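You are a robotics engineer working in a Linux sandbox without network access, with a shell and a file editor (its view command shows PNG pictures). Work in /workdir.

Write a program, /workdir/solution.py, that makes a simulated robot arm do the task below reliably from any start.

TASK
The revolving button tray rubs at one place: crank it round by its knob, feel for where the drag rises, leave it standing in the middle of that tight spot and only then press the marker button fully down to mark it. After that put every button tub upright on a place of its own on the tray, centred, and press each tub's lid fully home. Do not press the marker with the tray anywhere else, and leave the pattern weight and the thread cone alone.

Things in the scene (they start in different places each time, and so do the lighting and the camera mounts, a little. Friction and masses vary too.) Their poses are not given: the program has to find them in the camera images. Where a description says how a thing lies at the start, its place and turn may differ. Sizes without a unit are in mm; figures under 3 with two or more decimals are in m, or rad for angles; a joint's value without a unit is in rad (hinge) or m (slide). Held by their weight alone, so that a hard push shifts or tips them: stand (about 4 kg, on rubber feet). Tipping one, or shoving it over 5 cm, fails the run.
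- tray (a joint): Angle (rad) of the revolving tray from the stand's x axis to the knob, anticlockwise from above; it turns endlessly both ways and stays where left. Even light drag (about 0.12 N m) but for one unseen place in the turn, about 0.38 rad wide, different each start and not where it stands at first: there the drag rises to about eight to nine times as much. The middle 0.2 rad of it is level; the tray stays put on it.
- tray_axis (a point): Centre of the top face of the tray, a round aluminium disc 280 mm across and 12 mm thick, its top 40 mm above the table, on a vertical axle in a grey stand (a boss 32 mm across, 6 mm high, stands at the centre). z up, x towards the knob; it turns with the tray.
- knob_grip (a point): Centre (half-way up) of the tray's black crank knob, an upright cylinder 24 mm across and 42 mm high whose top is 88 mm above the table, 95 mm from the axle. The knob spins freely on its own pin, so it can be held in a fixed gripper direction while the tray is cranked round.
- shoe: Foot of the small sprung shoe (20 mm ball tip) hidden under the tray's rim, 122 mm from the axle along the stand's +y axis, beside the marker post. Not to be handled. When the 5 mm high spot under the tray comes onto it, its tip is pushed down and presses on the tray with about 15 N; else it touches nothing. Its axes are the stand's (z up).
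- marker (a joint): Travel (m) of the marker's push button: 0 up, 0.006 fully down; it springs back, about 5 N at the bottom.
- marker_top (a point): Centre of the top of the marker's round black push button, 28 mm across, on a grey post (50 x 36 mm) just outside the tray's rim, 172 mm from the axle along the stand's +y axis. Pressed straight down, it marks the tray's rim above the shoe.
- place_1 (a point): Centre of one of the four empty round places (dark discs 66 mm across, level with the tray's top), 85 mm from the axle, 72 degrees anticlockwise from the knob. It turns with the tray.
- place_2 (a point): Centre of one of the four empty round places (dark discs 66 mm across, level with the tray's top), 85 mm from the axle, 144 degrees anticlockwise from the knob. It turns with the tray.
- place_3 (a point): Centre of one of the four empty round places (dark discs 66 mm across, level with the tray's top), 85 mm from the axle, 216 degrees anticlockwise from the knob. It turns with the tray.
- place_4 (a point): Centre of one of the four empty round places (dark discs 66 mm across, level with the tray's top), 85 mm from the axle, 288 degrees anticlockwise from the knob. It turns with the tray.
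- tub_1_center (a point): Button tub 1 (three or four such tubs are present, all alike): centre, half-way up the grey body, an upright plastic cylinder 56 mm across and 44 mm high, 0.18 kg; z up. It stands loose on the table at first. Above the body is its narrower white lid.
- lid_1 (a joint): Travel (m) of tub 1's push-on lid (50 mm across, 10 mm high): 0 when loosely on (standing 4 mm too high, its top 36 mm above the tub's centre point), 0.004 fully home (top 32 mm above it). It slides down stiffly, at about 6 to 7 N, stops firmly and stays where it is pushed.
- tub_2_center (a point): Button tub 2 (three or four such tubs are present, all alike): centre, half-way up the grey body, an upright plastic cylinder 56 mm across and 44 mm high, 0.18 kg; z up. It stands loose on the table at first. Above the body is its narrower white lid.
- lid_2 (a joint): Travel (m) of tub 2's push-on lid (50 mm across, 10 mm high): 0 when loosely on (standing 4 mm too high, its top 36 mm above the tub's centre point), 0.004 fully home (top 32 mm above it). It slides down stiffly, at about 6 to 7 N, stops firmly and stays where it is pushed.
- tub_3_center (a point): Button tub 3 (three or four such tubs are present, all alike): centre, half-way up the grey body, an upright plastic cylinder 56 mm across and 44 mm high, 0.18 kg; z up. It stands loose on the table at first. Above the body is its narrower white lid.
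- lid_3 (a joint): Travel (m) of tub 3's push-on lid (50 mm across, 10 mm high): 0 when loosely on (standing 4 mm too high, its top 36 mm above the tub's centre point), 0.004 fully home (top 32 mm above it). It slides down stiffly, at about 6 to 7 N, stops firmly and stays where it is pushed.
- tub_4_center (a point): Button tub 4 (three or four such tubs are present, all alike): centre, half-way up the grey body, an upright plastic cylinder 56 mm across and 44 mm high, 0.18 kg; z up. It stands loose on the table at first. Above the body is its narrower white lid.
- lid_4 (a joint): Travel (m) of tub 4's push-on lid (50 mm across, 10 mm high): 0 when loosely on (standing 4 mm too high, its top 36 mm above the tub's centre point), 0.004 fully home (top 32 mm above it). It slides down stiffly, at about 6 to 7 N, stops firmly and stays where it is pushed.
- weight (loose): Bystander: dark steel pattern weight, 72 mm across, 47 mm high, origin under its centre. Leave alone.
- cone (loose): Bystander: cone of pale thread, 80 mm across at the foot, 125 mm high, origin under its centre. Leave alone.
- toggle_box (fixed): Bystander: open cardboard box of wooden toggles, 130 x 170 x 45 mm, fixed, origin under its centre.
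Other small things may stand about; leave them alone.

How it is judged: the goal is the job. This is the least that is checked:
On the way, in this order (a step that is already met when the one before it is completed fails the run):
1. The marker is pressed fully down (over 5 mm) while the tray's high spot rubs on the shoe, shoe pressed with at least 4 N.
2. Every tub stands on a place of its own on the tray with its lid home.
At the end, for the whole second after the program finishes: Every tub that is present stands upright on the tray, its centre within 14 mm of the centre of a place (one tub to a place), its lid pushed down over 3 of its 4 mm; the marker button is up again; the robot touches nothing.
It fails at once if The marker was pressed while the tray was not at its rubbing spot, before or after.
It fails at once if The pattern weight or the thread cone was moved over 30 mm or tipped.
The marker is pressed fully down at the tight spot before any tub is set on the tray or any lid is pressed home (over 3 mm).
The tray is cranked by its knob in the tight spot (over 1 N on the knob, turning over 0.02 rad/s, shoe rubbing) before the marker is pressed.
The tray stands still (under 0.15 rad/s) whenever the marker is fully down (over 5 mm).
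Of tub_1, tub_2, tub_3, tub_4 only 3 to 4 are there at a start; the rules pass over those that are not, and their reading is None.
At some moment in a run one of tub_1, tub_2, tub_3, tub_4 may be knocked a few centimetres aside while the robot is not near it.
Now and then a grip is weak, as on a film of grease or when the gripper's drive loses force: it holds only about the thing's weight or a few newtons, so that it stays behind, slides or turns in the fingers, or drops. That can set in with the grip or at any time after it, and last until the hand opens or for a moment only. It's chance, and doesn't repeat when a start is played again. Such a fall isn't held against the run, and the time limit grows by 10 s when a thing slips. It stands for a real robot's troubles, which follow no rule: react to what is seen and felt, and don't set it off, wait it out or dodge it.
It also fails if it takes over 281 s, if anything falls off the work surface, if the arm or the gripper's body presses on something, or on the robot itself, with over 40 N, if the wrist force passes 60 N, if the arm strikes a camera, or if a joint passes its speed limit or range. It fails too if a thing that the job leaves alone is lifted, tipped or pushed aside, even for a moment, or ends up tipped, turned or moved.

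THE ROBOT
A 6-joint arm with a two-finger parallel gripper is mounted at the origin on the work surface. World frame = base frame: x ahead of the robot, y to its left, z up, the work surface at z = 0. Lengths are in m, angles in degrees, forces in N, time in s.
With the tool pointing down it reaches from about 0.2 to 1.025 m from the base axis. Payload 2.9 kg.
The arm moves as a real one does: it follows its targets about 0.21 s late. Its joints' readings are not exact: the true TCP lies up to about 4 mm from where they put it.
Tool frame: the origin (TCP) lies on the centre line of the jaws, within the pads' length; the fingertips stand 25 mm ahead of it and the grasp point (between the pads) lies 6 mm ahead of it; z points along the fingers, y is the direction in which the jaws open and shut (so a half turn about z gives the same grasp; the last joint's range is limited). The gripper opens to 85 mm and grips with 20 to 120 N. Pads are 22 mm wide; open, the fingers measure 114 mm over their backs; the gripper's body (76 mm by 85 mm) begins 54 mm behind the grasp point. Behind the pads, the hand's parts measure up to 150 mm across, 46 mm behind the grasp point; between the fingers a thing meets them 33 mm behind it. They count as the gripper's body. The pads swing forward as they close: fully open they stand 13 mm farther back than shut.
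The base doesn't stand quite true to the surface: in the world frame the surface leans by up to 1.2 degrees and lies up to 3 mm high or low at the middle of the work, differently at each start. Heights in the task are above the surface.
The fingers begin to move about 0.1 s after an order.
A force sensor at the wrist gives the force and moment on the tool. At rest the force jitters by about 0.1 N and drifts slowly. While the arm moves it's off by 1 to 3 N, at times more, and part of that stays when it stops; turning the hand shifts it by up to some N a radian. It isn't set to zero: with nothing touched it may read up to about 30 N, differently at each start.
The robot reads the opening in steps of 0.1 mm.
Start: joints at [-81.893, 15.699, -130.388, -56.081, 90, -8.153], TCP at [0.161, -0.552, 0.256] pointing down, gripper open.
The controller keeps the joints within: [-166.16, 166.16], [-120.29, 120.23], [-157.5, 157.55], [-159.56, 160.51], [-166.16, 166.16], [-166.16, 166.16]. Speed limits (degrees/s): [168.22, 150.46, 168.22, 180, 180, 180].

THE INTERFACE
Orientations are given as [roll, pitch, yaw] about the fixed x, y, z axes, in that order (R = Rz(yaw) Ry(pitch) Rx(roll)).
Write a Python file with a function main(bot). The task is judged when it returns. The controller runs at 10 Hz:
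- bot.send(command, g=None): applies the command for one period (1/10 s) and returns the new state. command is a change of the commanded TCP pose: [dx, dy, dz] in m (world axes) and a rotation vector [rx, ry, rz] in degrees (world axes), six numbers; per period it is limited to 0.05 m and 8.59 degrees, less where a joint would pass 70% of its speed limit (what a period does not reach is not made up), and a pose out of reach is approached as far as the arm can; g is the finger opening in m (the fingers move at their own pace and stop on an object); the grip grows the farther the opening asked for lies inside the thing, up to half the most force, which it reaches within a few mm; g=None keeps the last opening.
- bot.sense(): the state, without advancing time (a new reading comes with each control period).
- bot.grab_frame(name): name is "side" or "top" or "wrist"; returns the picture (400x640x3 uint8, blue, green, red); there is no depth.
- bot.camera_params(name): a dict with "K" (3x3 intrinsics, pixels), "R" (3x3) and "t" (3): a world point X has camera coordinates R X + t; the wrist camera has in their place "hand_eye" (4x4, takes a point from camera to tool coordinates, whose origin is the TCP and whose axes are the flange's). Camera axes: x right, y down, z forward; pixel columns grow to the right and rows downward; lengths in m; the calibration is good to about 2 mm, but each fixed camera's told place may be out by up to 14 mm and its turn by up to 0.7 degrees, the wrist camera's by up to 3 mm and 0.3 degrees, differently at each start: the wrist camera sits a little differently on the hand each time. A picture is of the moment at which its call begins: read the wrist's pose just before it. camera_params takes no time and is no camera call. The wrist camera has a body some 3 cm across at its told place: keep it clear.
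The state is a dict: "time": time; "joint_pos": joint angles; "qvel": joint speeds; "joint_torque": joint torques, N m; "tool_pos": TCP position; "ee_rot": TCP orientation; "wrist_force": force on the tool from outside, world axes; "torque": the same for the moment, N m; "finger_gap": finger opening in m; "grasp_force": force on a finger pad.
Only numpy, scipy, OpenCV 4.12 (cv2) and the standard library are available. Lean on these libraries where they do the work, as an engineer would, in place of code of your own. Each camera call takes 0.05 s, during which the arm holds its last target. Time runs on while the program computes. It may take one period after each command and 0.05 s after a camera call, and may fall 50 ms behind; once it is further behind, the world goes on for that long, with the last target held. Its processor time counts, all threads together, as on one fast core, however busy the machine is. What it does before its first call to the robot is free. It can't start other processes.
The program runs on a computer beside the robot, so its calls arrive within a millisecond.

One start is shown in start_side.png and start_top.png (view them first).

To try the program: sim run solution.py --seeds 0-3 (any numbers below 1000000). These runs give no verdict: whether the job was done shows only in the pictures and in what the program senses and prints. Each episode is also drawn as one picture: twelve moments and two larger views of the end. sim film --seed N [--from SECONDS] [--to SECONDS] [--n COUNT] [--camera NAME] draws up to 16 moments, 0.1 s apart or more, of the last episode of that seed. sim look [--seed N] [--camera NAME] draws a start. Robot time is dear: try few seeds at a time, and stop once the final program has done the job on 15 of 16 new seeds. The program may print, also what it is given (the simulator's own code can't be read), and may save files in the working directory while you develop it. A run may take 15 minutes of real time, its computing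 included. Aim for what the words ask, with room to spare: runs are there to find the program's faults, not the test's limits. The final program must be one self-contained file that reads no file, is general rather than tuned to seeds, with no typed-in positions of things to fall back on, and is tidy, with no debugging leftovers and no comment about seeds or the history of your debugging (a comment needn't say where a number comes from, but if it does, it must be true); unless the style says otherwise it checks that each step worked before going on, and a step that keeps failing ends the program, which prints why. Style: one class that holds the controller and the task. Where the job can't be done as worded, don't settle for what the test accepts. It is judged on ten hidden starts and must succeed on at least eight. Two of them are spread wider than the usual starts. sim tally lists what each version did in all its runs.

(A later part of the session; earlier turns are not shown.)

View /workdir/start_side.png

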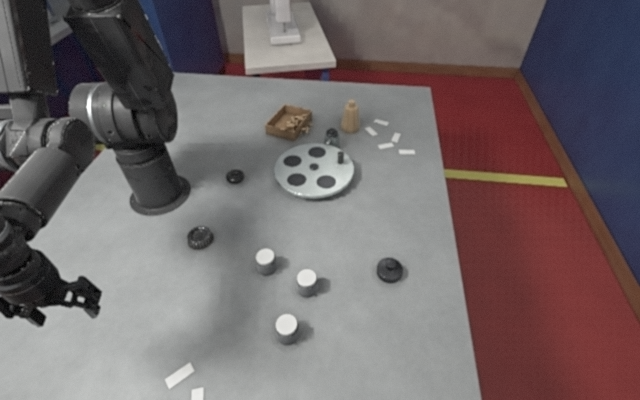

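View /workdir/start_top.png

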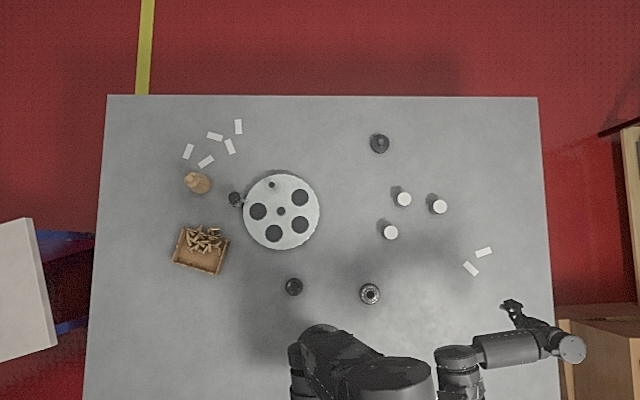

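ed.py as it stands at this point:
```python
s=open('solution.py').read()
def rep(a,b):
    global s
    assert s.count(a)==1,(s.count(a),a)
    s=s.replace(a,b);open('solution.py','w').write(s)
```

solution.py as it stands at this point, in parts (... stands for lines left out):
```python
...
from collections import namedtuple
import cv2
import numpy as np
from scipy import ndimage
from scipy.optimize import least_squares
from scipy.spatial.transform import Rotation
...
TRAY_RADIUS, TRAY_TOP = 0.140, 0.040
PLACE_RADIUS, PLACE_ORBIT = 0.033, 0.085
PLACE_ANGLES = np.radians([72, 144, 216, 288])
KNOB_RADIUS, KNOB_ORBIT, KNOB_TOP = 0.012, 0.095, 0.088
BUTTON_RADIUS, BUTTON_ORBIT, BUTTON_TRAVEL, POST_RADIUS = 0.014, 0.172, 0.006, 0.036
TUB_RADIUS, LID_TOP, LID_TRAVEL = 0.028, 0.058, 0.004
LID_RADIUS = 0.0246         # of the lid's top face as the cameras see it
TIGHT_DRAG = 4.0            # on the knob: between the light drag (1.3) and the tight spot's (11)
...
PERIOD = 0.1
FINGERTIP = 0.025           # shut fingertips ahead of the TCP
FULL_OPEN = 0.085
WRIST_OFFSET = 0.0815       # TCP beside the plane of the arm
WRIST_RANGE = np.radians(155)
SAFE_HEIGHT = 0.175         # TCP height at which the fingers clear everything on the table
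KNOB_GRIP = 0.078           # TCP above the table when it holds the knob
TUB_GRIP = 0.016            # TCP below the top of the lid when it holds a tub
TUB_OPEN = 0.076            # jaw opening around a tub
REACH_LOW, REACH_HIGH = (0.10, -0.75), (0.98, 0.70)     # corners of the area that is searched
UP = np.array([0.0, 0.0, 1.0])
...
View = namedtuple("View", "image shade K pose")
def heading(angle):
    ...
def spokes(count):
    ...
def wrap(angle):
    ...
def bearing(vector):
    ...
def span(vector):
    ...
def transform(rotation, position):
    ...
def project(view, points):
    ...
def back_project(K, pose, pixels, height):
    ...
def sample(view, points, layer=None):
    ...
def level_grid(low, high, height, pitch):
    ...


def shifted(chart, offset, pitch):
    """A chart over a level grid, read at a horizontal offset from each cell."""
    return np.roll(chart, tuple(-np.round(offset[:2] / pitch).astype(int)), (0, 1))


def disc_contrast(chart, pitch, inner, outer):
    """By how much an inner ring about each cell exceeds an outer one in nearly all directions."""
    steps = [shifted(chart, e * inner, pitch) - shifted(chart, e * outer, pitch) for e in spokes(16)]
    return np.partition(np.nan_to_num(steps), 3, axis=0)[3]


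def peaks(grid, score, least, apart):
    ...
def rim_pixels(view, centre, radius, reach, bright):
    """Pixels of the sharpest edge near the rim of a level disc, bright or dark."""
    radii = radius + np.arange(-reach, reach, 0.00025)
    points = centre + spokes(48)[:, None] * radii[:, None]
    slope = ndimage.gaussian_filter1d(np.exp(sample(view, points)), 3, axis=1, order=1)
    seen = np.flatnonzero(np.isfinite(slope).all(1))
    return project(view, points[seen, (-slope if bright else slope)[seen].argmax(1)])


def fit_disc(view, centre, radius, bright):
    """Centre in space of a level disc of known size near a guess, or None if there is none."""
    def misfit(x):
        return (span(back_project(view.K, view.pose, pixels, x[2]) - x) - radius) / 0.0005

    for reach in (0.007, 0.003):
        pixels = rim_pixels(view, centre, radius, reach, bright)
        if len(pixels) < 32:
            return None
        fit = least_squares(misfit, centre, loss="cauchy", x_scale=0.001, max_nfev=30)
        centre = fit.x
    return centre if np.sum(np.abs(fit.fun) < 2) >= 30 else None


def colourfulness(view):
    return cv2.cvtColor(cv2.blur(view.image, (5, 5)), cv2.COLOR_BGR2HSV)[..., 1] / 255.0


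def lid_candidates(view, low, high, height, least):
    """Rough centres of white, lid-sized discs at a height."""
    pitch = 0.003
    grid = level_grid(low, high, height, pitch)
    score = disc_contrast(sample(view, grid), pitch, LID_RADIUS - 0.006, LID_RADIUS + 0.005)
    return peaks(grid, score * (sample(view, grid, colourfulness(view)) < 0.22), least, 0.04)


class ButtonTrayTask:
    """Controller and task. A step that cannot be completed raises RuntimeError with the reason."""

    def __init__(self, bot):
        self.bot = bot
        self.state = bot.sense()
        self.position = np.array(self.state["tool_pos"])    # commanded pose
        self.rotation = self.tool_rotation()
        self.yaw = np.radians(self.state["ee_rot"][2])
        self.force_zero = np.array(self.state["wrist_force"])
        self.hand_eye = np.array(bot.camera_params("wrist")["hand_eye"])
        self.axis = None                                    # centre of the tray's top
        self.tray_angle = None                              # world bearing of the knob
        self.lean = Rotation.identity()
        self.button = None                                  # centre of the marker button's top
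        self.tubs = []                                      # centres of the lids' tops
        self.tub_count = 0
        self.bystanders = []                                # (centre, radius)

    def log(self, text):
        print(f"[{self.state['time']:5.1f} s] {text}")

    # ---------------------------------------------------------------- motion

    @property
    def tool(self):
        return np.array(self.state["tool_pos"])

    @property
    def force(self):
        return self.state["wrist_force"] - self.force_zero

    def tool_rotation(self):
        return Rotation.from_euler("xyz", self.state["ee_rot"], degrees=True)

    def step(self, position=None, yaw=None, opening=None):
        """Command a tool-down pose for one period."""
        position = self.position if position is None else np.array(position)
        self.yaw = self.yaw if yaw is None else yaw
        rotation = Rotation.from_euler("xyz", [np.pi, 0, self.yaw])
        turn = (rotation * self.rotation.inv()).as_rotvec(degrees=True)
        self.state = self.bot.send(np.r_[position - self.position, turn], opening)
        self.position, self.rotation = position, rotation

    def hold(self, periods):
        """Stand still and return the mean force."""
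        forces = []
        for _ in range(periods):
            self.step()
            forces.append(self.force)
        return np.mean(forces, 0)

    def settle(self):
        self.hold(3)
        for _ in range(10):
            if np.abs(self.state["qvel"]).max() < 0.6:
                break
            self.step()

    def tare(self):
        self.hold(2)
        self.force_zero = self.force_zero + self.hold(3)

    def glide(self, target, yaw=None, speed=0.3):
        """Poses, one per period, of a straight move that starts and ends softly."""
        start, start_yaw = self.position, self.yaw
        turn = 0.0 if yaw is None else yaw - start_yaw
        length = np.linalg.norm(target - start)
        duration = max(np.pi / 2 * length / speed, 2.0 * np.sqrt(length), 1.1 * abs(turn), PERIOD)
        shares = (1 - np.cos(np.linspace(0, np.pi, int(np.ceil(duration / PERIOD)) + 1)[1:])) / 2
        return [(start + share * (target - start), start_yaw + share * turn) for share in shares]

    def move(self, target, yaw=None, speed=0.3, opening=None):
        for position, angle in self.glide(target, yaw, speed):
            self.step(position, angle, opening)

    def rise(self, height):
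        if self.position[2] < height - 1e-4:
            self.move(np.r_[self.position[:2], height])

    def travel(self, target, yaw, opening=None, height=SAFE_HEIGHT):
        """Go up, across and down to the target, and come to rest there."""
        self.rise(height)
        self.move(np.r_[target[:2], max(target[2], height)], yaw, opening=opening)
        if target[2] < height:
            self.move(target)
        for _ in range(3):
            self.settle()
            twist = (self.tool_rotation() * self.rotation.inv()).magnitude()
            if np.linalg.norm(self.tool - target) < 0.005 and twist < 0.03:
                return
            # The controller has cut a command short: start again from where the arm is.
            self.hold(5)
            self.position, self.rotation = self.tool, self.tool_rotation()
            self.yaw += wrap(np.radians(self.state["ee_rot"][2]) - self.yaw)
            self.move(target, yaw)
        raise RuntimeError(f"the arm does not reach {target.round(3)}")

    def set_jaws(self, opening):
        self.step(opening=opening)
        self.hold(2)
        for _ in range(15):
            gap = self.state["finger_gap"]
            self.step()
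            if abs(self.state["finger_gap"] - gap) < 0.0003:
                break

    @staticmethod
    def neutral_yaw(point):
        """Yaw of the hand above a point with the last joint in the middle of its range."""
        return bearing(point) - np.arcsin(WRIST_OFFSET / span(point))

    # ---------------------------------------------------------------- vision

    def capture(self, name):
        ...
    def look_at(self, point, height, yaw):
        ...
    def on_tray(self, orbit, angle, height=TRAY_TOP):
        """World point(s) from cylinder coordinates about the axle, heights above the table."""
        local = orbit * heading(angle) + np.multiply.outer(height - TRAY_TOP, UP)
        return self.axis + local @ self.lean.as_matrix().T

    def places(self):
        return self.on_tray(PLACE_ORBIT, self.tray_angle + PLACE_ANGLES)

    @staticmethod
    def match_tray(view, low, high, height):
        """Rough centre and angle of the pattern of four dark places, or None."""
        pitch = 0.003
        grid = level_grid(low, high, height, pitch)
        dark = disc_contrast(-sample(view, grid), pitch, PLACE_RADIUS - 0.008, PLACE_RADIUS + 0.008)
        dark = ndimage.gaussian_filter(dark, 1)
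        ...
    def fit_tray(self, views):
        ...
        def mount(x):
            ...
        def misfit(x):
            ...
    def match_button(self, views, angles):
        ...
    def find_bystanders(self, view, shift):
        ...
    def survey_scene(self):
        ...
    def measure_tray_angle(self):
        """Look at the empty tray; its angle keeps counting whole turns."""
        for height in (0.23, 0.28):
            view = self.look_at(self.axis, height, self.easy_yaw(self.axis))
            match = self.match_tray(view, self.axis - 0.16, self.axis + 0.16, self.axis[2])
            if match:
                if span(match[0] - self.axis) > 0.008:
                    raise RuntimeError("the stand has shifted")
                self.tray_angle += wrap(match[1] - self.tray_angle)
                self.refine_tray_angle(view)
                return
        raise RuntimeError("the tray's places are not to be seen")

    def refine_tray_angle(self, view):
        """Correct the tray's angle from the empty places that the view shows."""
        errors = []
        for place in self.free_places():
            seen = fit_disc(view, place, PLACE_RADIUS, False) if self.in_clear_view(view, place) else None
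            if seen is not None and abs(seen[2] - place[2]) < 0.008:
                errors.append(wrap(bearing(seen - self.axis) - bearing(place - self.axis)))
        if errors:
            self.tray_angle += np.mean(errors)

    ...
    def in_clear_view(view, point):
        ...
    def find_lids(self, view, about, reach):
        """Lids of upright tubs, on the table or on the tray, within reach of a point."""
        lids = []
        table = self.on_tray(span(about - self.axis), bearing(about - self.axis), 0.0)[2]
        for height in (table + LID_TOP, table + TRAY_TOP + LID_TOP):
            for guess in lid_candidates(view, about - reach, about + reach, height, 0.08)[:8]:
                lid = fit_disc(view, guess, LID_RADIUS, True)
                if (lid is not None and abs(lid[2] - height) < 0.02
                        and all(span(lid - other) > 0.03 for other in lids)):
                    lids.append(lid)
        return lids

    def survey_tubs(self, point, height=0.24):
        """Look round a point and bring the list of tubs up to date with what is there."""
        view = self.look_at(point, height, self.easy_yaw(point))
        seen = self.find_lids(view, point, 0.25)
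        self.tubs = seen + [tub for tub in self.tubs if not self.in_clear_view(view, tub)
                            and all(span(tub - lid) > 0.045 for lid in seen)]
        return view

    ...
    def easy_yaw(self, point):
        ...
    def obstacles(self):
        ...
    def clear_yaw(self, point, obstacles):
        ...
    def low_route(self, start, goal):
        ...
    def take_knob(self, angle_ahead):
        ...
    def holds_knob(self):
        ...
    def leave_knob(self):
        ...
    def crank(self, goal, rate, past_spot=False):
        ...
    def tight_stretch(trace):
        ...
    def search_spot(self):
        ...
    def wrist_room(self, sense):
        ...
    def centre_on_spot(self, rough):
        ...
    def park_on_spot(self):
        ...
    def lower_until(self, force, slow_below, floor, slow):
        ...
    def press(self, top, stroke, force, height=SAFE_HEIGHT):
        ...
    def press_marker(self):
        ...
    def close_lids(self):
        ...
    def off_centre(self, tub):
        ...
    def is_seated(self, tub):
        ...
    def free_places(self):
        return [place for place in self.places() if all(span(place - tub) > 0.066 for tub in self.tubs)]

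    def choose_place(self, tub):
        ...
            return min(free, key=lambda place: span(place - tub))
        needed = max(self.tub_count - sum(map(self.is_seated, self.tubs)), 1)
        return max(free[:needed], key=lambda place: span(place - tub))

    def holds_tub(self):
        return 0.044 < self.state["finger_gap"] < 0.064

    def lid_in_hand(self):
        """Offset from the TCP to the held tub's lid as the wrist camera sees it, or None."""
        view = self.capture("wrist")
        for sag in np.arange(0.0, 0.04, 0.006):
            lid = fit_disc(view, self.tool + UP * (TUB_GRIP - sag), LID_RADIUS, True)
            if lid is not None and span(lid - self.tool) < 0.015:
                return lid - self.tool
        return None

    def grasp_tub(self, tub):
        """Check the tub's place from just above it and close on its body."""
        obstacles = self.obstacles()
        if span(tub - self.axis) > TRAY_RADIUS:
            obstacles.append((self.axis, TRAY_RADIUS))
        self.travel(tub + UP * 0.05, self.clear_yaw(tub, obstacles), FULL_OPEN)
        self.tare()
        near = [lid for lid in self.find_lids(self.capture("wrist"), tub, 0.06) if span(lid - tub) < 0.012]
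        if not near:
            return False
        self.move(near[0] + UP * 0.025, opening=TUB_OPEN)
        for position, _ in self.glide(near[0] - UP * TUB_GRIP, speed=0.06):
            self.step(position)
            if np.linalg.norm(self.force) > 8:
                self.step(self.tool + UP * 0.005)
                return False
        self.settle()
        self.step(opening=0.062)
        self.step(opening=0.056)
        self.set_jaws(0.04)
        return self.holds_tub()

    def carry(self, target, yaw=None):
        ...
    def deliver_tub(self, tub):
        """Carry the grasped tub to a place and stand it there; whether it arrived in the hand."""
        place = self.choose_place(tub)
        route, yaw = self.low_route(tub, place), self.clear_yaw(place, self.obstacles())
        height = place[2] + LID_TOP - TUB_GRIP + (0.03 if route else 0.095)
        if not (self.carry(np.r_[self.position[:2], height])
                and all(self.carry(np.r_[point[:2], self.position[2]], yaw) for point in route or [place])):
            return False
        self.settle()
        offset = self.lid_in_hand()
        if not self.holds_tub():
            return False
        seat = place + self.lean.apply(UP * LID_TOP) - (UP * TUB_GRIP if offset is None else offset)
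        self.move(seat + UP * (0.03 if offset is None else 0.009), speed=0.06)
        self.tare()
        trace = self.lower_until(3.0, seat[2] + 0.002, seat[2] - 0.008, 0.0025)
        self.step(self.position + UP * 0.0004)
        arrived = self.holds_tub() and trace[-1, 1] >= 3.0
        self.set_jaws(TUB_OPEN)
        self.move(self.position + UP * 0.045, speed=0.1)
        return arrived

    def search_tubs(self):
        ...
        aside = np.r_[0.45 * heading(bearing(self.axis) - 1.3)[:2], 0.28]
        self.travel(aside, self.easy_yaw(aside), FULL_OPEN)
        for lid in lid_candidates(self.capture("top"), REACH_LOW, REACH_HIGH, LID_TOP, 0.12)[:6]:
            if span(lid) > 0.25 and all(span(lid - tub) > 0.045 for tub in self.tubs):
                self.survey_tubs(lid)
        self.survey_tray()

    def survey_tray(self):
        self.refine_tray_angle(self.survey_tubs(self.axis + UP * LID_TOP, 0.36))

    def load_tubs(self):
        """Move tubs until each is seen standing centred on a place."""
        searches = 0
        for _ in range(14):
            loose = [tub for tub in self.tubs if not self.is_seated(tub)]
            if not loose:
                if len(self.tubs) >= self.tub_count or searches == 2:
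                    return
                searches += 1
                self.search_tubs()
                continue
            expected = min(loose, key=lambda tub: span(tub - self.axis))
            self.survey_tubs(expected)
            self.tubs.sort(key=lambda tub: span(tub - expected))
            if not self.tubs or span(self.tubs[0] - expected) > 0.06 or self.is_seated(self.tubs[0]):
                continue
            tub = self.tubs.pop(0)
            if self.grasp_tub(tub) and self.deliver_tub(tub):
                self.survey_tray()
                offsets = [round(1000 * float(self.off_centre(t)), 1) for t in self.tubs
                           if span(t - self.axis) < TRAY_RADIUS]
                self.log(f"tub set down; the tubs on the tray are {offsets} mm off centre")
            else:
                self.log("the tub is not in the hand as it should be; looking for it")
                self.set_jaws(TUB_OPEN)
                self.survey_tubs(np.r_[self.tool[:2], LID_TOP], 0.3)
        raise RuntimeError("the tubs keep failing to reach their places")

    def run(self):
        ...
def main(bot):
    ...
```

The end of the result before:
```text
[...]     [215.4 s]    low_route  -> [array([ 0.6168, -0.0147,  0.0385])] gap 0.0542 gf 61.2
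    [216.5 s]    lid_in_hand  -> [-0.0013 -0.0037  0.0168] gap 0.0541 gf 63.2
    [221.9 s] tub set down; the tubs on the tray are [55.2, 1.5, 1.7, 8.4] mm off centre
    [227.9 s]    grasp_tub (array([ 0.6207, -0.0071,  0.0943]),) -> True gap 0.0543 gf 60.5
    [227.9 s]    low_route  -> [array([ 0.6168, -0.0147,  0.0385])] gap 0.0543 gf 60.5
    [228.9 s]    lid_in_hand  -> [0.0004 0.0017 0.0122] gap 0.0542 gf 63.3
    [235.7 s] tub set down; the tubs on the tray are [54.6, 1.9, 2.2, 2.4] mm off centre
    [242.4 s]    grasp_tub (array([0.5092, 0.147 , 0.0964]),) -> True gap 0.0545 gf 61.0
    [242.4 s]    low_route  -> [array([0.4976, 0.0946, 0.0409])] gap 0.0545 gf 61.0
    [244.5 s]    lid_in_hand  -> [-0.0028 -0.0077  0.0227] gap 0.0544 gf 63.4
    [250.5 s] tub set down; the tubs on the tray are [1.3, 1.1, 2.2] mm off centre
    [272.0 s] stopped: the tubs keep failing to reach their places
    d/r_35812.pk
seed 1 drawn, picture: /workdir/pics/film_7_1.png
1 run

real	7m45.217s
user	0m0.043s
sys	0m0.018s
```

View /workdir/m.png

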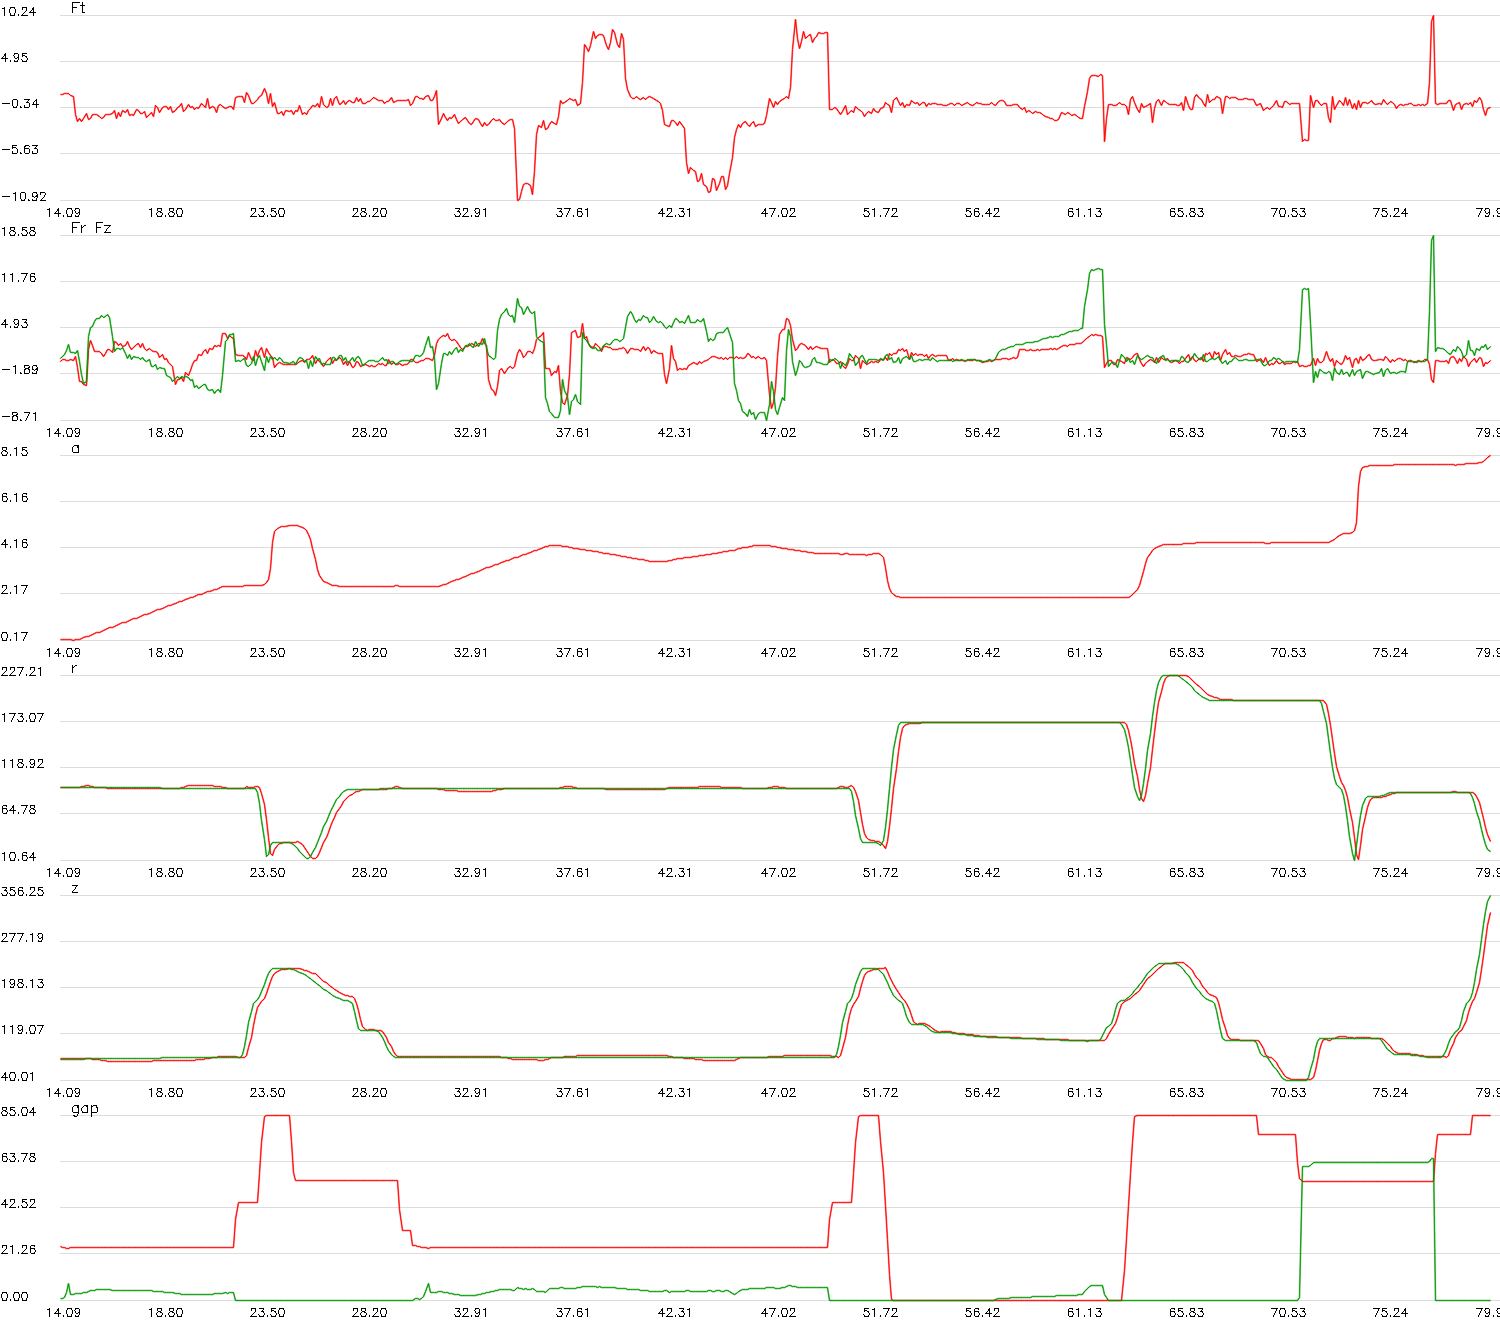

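```bash
cd /workdir; cat > pv.py <<'E'
import pickle,sys,cv2,numpy as np
L,c,EV=pickle.load(open(sys.argv[1],'rb'));I=[]
for t in sys.argv[2:]:
    e=min(EV,key=lambda e:abs(e[0]-float(t)));im=e[2].copy();cv2.putText(im,'%.1f'%e[0],(5,20),0,.7,(0,255,255),2);I.append(im)
while len(I)%3:I.append(I[0]*0)
cv2.imwrite('m.png',np.vstack([np.hstack(I[i:i+3]) for i in range(0,len(I),3)]))
E
python3 pv.py d/r_35812.pk 69 74.7 88.1 95.7 105 111.3 144.7 165.3 250.5
```

View /workdir/m.png

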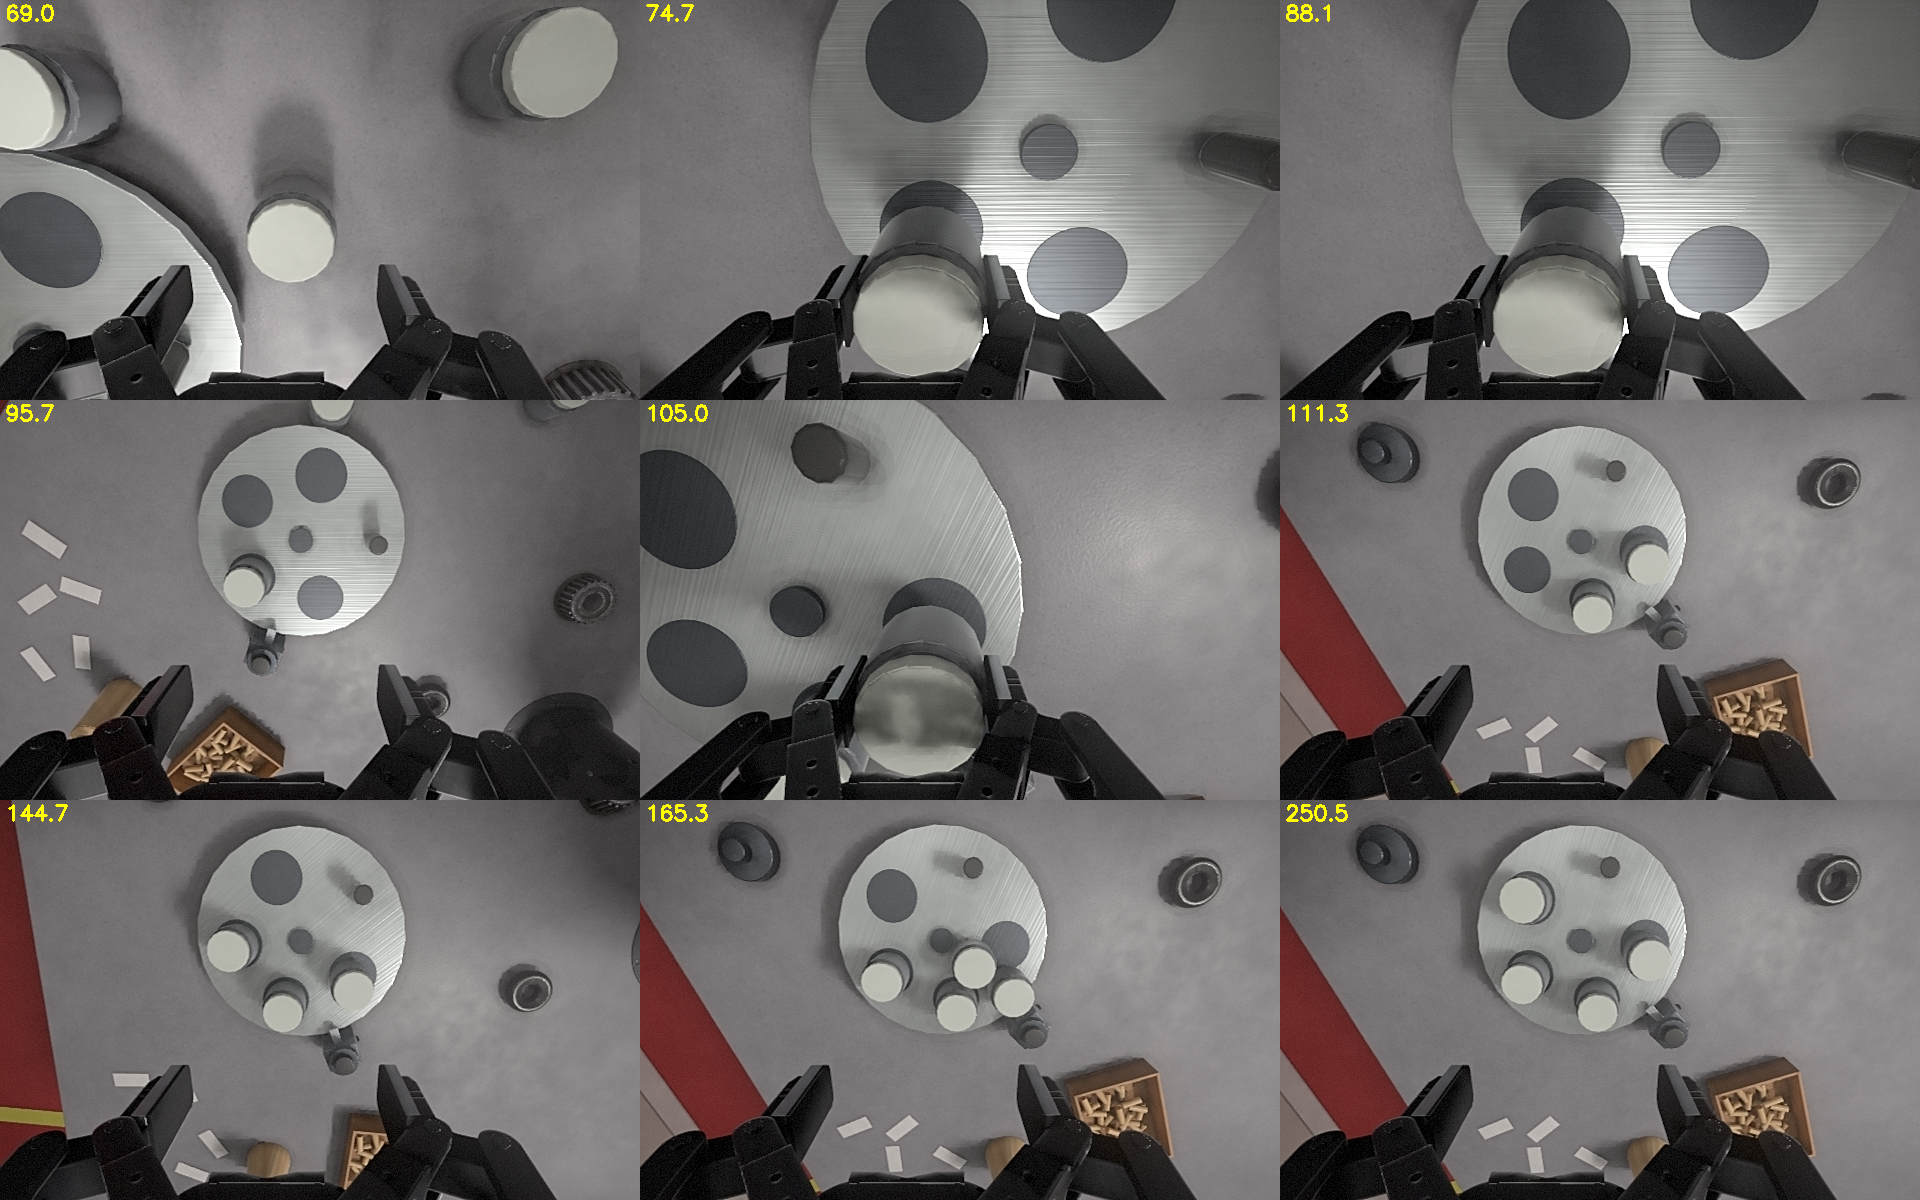

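```bash
cd /workdir; cp d/r_35812.pk d/keep1.pk; python3 - <<'E'
import ed
from ed import rep
def between(a,b,new):
    i=ed.s.index(a);j=ed.s.index(b,i);rep(ed.s[i:j],new)
between('def disc_contrast','def peaks','''def disc_contrast(chart, pitch, inner, outer, spared=3):
    """By how much an inner ring about each cell exceeds an outer one, in all but some of 16 directions."""
    steps = [shifted(chart, e * inner, pitch) - shifted(chart, e * outer, pitch) for e in spokes(16)]
    return np.partition(np.nan_to_num(steps), spared, axis=0)[spared]


''')
rep('''    seen = np.flatnonzero(np.isfinite(slope).all(1))
    return project(view, points[seen, (-slope if bright else slope)[seen].argmax(1)])
''','''    slope = -slope if bright else slope
    strength = np.nan_to_num(slope.max(1))
    seen = np.flatnonzero(strength > max(0.2 * np.percentile(strength, 75), 0.4))
    return project(view, points[seen, slope[seen].argmax(1)])
''')
between('def fit_disc','def colourfulness','''def fit_disc(view, guess, radius, bright):
    """Centre in space of a level disc of known size near a guess; None unless half its rim shows."""
    def misfit(x):
        rim = span(back_project(view.K, view.pose, pixels, x[2]) - x) - radius
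        return np.r_[rim / 0.0005, (x[2] - guess[2]) / 0.003]

    centre = guess
    for reach in (0.007, 0.004, 0.0025):
        pixels = rim_pixels(view, centre, radius, reach, bright)
        if len(pixels) < 24:
            return None
        fit = least_squares(misfit, centre, loss="cauchy", x_scale=0.001, max_nfev=20)
        centre = fit.x
    return centre if np.sum(np.abs(fit.fun) < 1.6) > 26 else None


''')
rep("def lid_candidates(view, low, high, height, least):","def lid_candidates(view, low, high, height, least, spared=3):")
rep("LID_RADIUS + 0.005)","LID_RADIUS + 0.005, spared)")
rep("height, 0.08)[:8]:","height, 0.12, spared=7)[:10]:")
rep("abs(lid[2] - height) < 0.02","abs(lid[2] - height) < 0.015")
between('    def refine_tray_angle','    @staticmethod\n    def in_clear','''    def read_places(self, view):
        """Note which places a view of the whole tray shows empty, and correct the angle from them."""
        self.vacant, errors = np.zeros(4, bool), []
        for index, place in enumerate(self.places()):
            seen = fit_disc(view, place, PLACE_RADIUS, False)
            if seen is None or abs(seen[2] - place[2]) > 0.01:
                continue
            face = sample(view, seen + spokes(24)[:, None] * np.linspace(0.005, 0.029, 7)[:, None])
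            if np.ptp(np.percentile(face, [8, 92])) < 0.35:
                self.vacant[index] = True
                errors.append(wrap(bearing(seen - self.axis) - bearing(place - self.axis)))
        if errors:
            self.tray_angle += np.median(errors)

''')
rep("self.refine_tray_angle(view)","self.read_places(view)")
between('    def survey_tubs','    # ------','''    def update_tubs(self, view, about):
        """Bring the list of tubs up to date with a view.

        A tub is struck off when it ought to show and does not; a seated one only once its place is empty.
        """
        def stays(tub):
            if any(span(tub - lid) < 0.045 for lid in seen):
                return False
            if self.is_seated(tub):
                return not self.vacant[span(self.places() - tub).argmin()]
            return not self.in_clear_view(view, tub)

        seen = self.find_lids(view, about, 0.25)
        self.tubs = seen + list(filter(stays, self.tubs))

    def survey_tubs(self, point, height=0.22):
        self.update_tubs(self.look_at(point, height, self.easy_yaw(point)), point)

    def survey_tray(self):
        """Look at the tray, and closer at any place that shows neither empty nor with a tub."""
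        view = self.look_at(self.axis + UP * LID_TOP, 0.32, self.easy_yaw(self.axis))
        self.read_places(view)
        self.update_tubs(view, self.axis)
        for place in self.places()[~self.vacant]:
            if all(span(place - tub) > 0.06 for tub in self.tubs):
                self.survey_tubs(place + UP * LID_TOP)

''')
between('''    def survey_tray(self):
        self.refine''','    def load_tubs','')
rep("for place in self.places() if all(span(place - tub) > 0.066 for tub in self.tubs)]","for place in self.places()[self.vacant]\n                if all(span(place - tub) > 0.066 for tub in self.tubs)]")
rep("        self.tub_count = 0\n","        self.tub_count = 0\n        self.vacant = np.ones(4, bool)                      # places last seen empty\n")
between('    def lid_in_hand','    def grasp_tub','''    def tub_sag(self):
        """How far the held tub has slid down, from where the wrist camera sees its lid's rim."""
        view = self.capture("wrist")
        sags = np.arange(-0.003, 0.036, 0.001)
        centres = (self.tool + np.outer(TUB_GRIP - sags, UP))[:, None]
        inside, outside = (sample(view, centres + spokes(48) * (LID_RADIUS + d)) for d in (-0.0015, 0.0015))
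        return max(sags[np.clip(np.nan_to_num(inside - outside), 0, 0.4).mean(1).argmax()], 0.0)

''')
between('        offset = self.lid_in_hand()','        self.step(self.position + UP * 0.0004)','''        sag = self.tub_sag()
        if not self.holds_tub():
            return False
        seat = place + UP * (LID_TOP - TUB_GRIP)
        self.move(seat + UP * (sag + 0.009), speed=0.06)
        self.settle()
        self.tare()
        trace = self.lower_until(3.0, seat[2] + sag + 0.002, seat[2] - 0.01, 0.0025)
''')
rep("        place = self.choose_place(tub)\n","        self.vacant |= span(self.places() - tub) < 0.066\n        place = self.choose_place(tub)\n")
rep('''                self.survey_tubs(np.r_[self.tool[:2], LID_TOP], 0.3)
''','''                self.survey_tubs(np.r_[self.tool[:2], LID_TOP], 0.3)
                self.survey_tray()
''')
E
sed -i 's/lid_in_hand/tub_sag/' dbg_tail.py
cat > off.py <<'E'
from solution import *
import pickle,time
np.set_printoptions(precision=3,suppress=True,linewidth=200)
L,c,EV=pickle.load(open('d/keep1.pk','rb'))
s=object.__new__(ButtonTrayTask);s.axis=c;s.lean=Rotation.from_rotvec([.003,.0162,0])
for t,n,im,K,P in EV:
    if t<50 or n!='wrist':continue
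    s.tray_angle=3.917
    v=View(im,np.log(cv2.cvtColor(im,cv2.COLOR_BGR2GRAY).astype('f4')+10),K,P);l=L[abs(L[:,0]-t).argmin()]
    s.state={'tool_pos':l[4:7]};s.capture=lambda n:v
    if l[10]<.06:print('%.1f'%t,'sag',s.tub_sag());continue
    t0=time.time();F=s.find_lids(v,l[4:7],.25)
    print('%.1f h %.2f dt %.2f'%(t,l[6],time.time()-t0),*sorted(F,key=lambda p:p[0]))
    if l[6]>.34:
        s.read_places(v);print('     ',s.vacant,round(s.tray_angle,3),np.array([np.ptp(np.percentile(sample(v,p+spokes(24)[:, None] * np.linspace(0.005, 0.029, 7)[:, None]),[8,92])) for p in s.places()]))
E
python3 off.py
```

```text
51.6 h 0.23 dt 0.34 [ 0.663 -0.087  0.054]
65.3 h 0.24 dt 0.32 [ 0.476 -0.285  0.057] [ 0.508 -0.126  0.057]
69.0 h 0.11 dt 0.28 [ 0.476 -0.287  0.056] [ 0.508 -0.126  0.056]
74.7 sag 0.0
80.7 h 0.36 dt 0.28 [0.586 0.15  0.095]
      [ True  True False  True] 3.92 [0.055 0.081 1.08  0.113]
82.4 h 0.24 dt 0.34 [0.585 0.149 0.096]
84.4 h 0.15 dt 0.37 [0.585 0.15  0.095]
88.1 sag 0.0
95.7 h 0.36 dt 0.27 [0.59  0.144 0.095]
      [ True  True False  True] 3.915 [0.058 0.088 0.962 0.112]
97.4 h 0.24 dt 0.36 [ 0.476 -0.285  0.056] [ 0.664 -0.086  0.054]
99.6 h 0.10 dt 0.19 [ 0.664 -0.086  0.053]
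105.0 sag 0.0
111.3 h 0.36 dt 0.29 [0.505 0.106 0.094] [0.59  0.143 0.097]
      [ True  True False False] 3.918 [0.061 0.089 0.894 0.81 ]
113.8 h 0.24 dt 0.27 [ 0.257 -0.203  0.096] [ 0.477 -0.286  0.056] [ 0.529 -0.419  0.069]
116.2 h 0.11 dt 0.13 [ 0.477 -0.287  0.057]
123.3 sag 0.0
129.5 h 0.36 dt 0.30 [0.59  0.144 0.096] [0.66  0.077 0.096]
      [ True False False False] 3.917 [0.057 0.96  0.861 0.82 ]
131.1 h 0.24 dt 0.32 [0.59  0.144 0.094] [0.661 0.078 0.093]
133.0 h 0.14 dt 0.31 [0.503 0.108 0.096] [0.661 0.078 0.092]
136.5 sag 0.0
144.7 h 0.36 dt 0.27 [0.504 0.108 0.092] [0.59  0.144 0.096] [0.659 0.071 0.096]
      [ True False False False] 3.918 [0.069 0.83  0.879 0.816]
147.7 h 0.24 dt 0.37 [ 0.535 -0.423  0.056]
149.9 h 0.11 dt 0.13 [ 0.535 -0.423  0.057]
157.8 sag 0.0
165.3 h 0.36 dt 0.31 [0.512 0.15  0.097] [0.546 0.097 0.099] [0.586 0.144 0.096] [0.658 0.075 0.097]
      [ True False False  True] 3.965 [0.061 0.861 0.917 0.169]
166.8 h 0.24 dt 0.35 [0.512 0.149 0.096] [0.546 0.097 0.097] [0.585 0.144 0.095] [0.653 0.075 0.102]
168.8 h 0.15 dt 0.41 [0.512 0.149 0.097] [0.546 0.096 0.097] [0.586 0.144 0.095] [0.661 0.076 0.091]
173.4 sag 0.001
179.1 h 0.36 dt 0.38 [0.512 0.15  0.097] [0.586 0.144 0.096] [ 0.619 -0.007  0.096] [0.659 0.076 0.093]
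      [False False False  True] 3.961 [0.718 0.824 1.042 0.151]
180.7 h 0.24 dt 0.37 [0.512 0.15  0.096] [0.586 0.145 0.094] [ 0.62  -0.008  0.095] [0.66  0.077 0.092]
182.8 h 0.15 dt 0.49 [ 0.62  -0.012  0.101] [0.66  0.076 0.095]
186.3 sag 0.002
191.8 h 0.36 dt 0.28 [0.511 0.149 0.097] [0.585 0.144 0.096] [ 0.62  -0.007  0.096] [0.658 0.076 0.095]
      [False False False  True] 3.969 [0.742 0.842 1.048 0.159]
193.3 h 0.24 dt 0.31 [0.511 0.15  0.096] [0.585 0.146 0.094] [ 0.621 -0.007  0.095] [0.66  0.078 0.092]
195.4 h 0.15 dt 0.39 [ 0.62  -0.011  0.101] [0.66  0.078 0.093]
198.9 sag 0.002
209.7 h 0.30 dt 0.31 [0.511 0.15  0.096] [0.585 0.145 0.095] [ 0.621 -0.008  0.095] [0.66  0.078 0.092]
210.9 h 0.24 dt 0.36 [0.51  0.15  0.096] [0.585 0.146 0.094] [ 0.621 -0.008  0.094] [0.66  0.078 0.092]
212.9 h 0.14 dt 0.40 [ 0.62  -0.012  0.1  ]
216.5 sag 0.002
221.9 h 0.36 dt 0.33 [0.51  0.148 0.096] [0.584 0.144 0.097] [ 0.62  -0.007  0.096] [0.658 0.077 0.095]
      [False False False  True] 3.978 [0.708 0.877 1.053 0.142]
223.5 h 0.24 dt 0.38 [0.51  0.149 0.096] [0.584 0.146 0.094] [ 0.621 -0.007  0.094] [0.66  0.078 0.092]
225.4 h 0.15 dt 0.45 [ 0.62  -0.011  0.1  ] [0.661 0.079 0.083] [0.779 0.082 0.067]
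228.9 sag 0.002
235.7 h 0.36 dt 0.34 [0.51  0.148 0.097] [0.584 0.145 0.096] [ 0.618 -0.012  0.095] [0.658 0.077 0.096]
      [False False False  True] 3.984 [0.602 0.926 1.041 0.159]
237.4 h 0.24 dt 0.41 [0.509 0.147 0.096] [0.581 0.143 0.099] [0.649 0.079 0.105]
239.9 h 0.15 dt 0.42 [0.509 0.148 0.096] [0.583 0.144 0.095]
244.5 sag 0.001
250.5 h 0.36 dt 0.30 [0.503 0.104 0.094] [0.584 0.144 0.097] [ 0.617 -0.013  0.096] [0.658 0.077 0.096]
      [False False False False] 3.917 [0.59  0.881 0.928 0.802]
259.6 h 0.24 dt 0.37 [0.502 0.102 0.096] [0.578 0.141 0.104] [ 0.605 -0.007  0.113] [0.646 0.077 0.107]
261.4 h 0.36 dt 0.27 [0.502 0.104 0.092] [0.584 0.144 0.096] [ 0.617 -0.013  0.096] [0.658 0.077 0.095]
      [False False False False] 3.917 [0.619 0.879 0.908 0.819]
270.4 h 0.24 dt 0.33 [0.502 0.102 0.096] [0.578 0.141 0.104] [ 0.604 -0.007  0.113] [0.647 0.077 0.106]
272.0 h 0.36 dt 0.26 [0.502 0.104 0.094] [0.584 0.144 0.097] [ 0.617 -0.013  0.097] [0.658 0.077 0.095]
      [False False False False] 3.917 [0.589 0.86  0.927 0.835]
```

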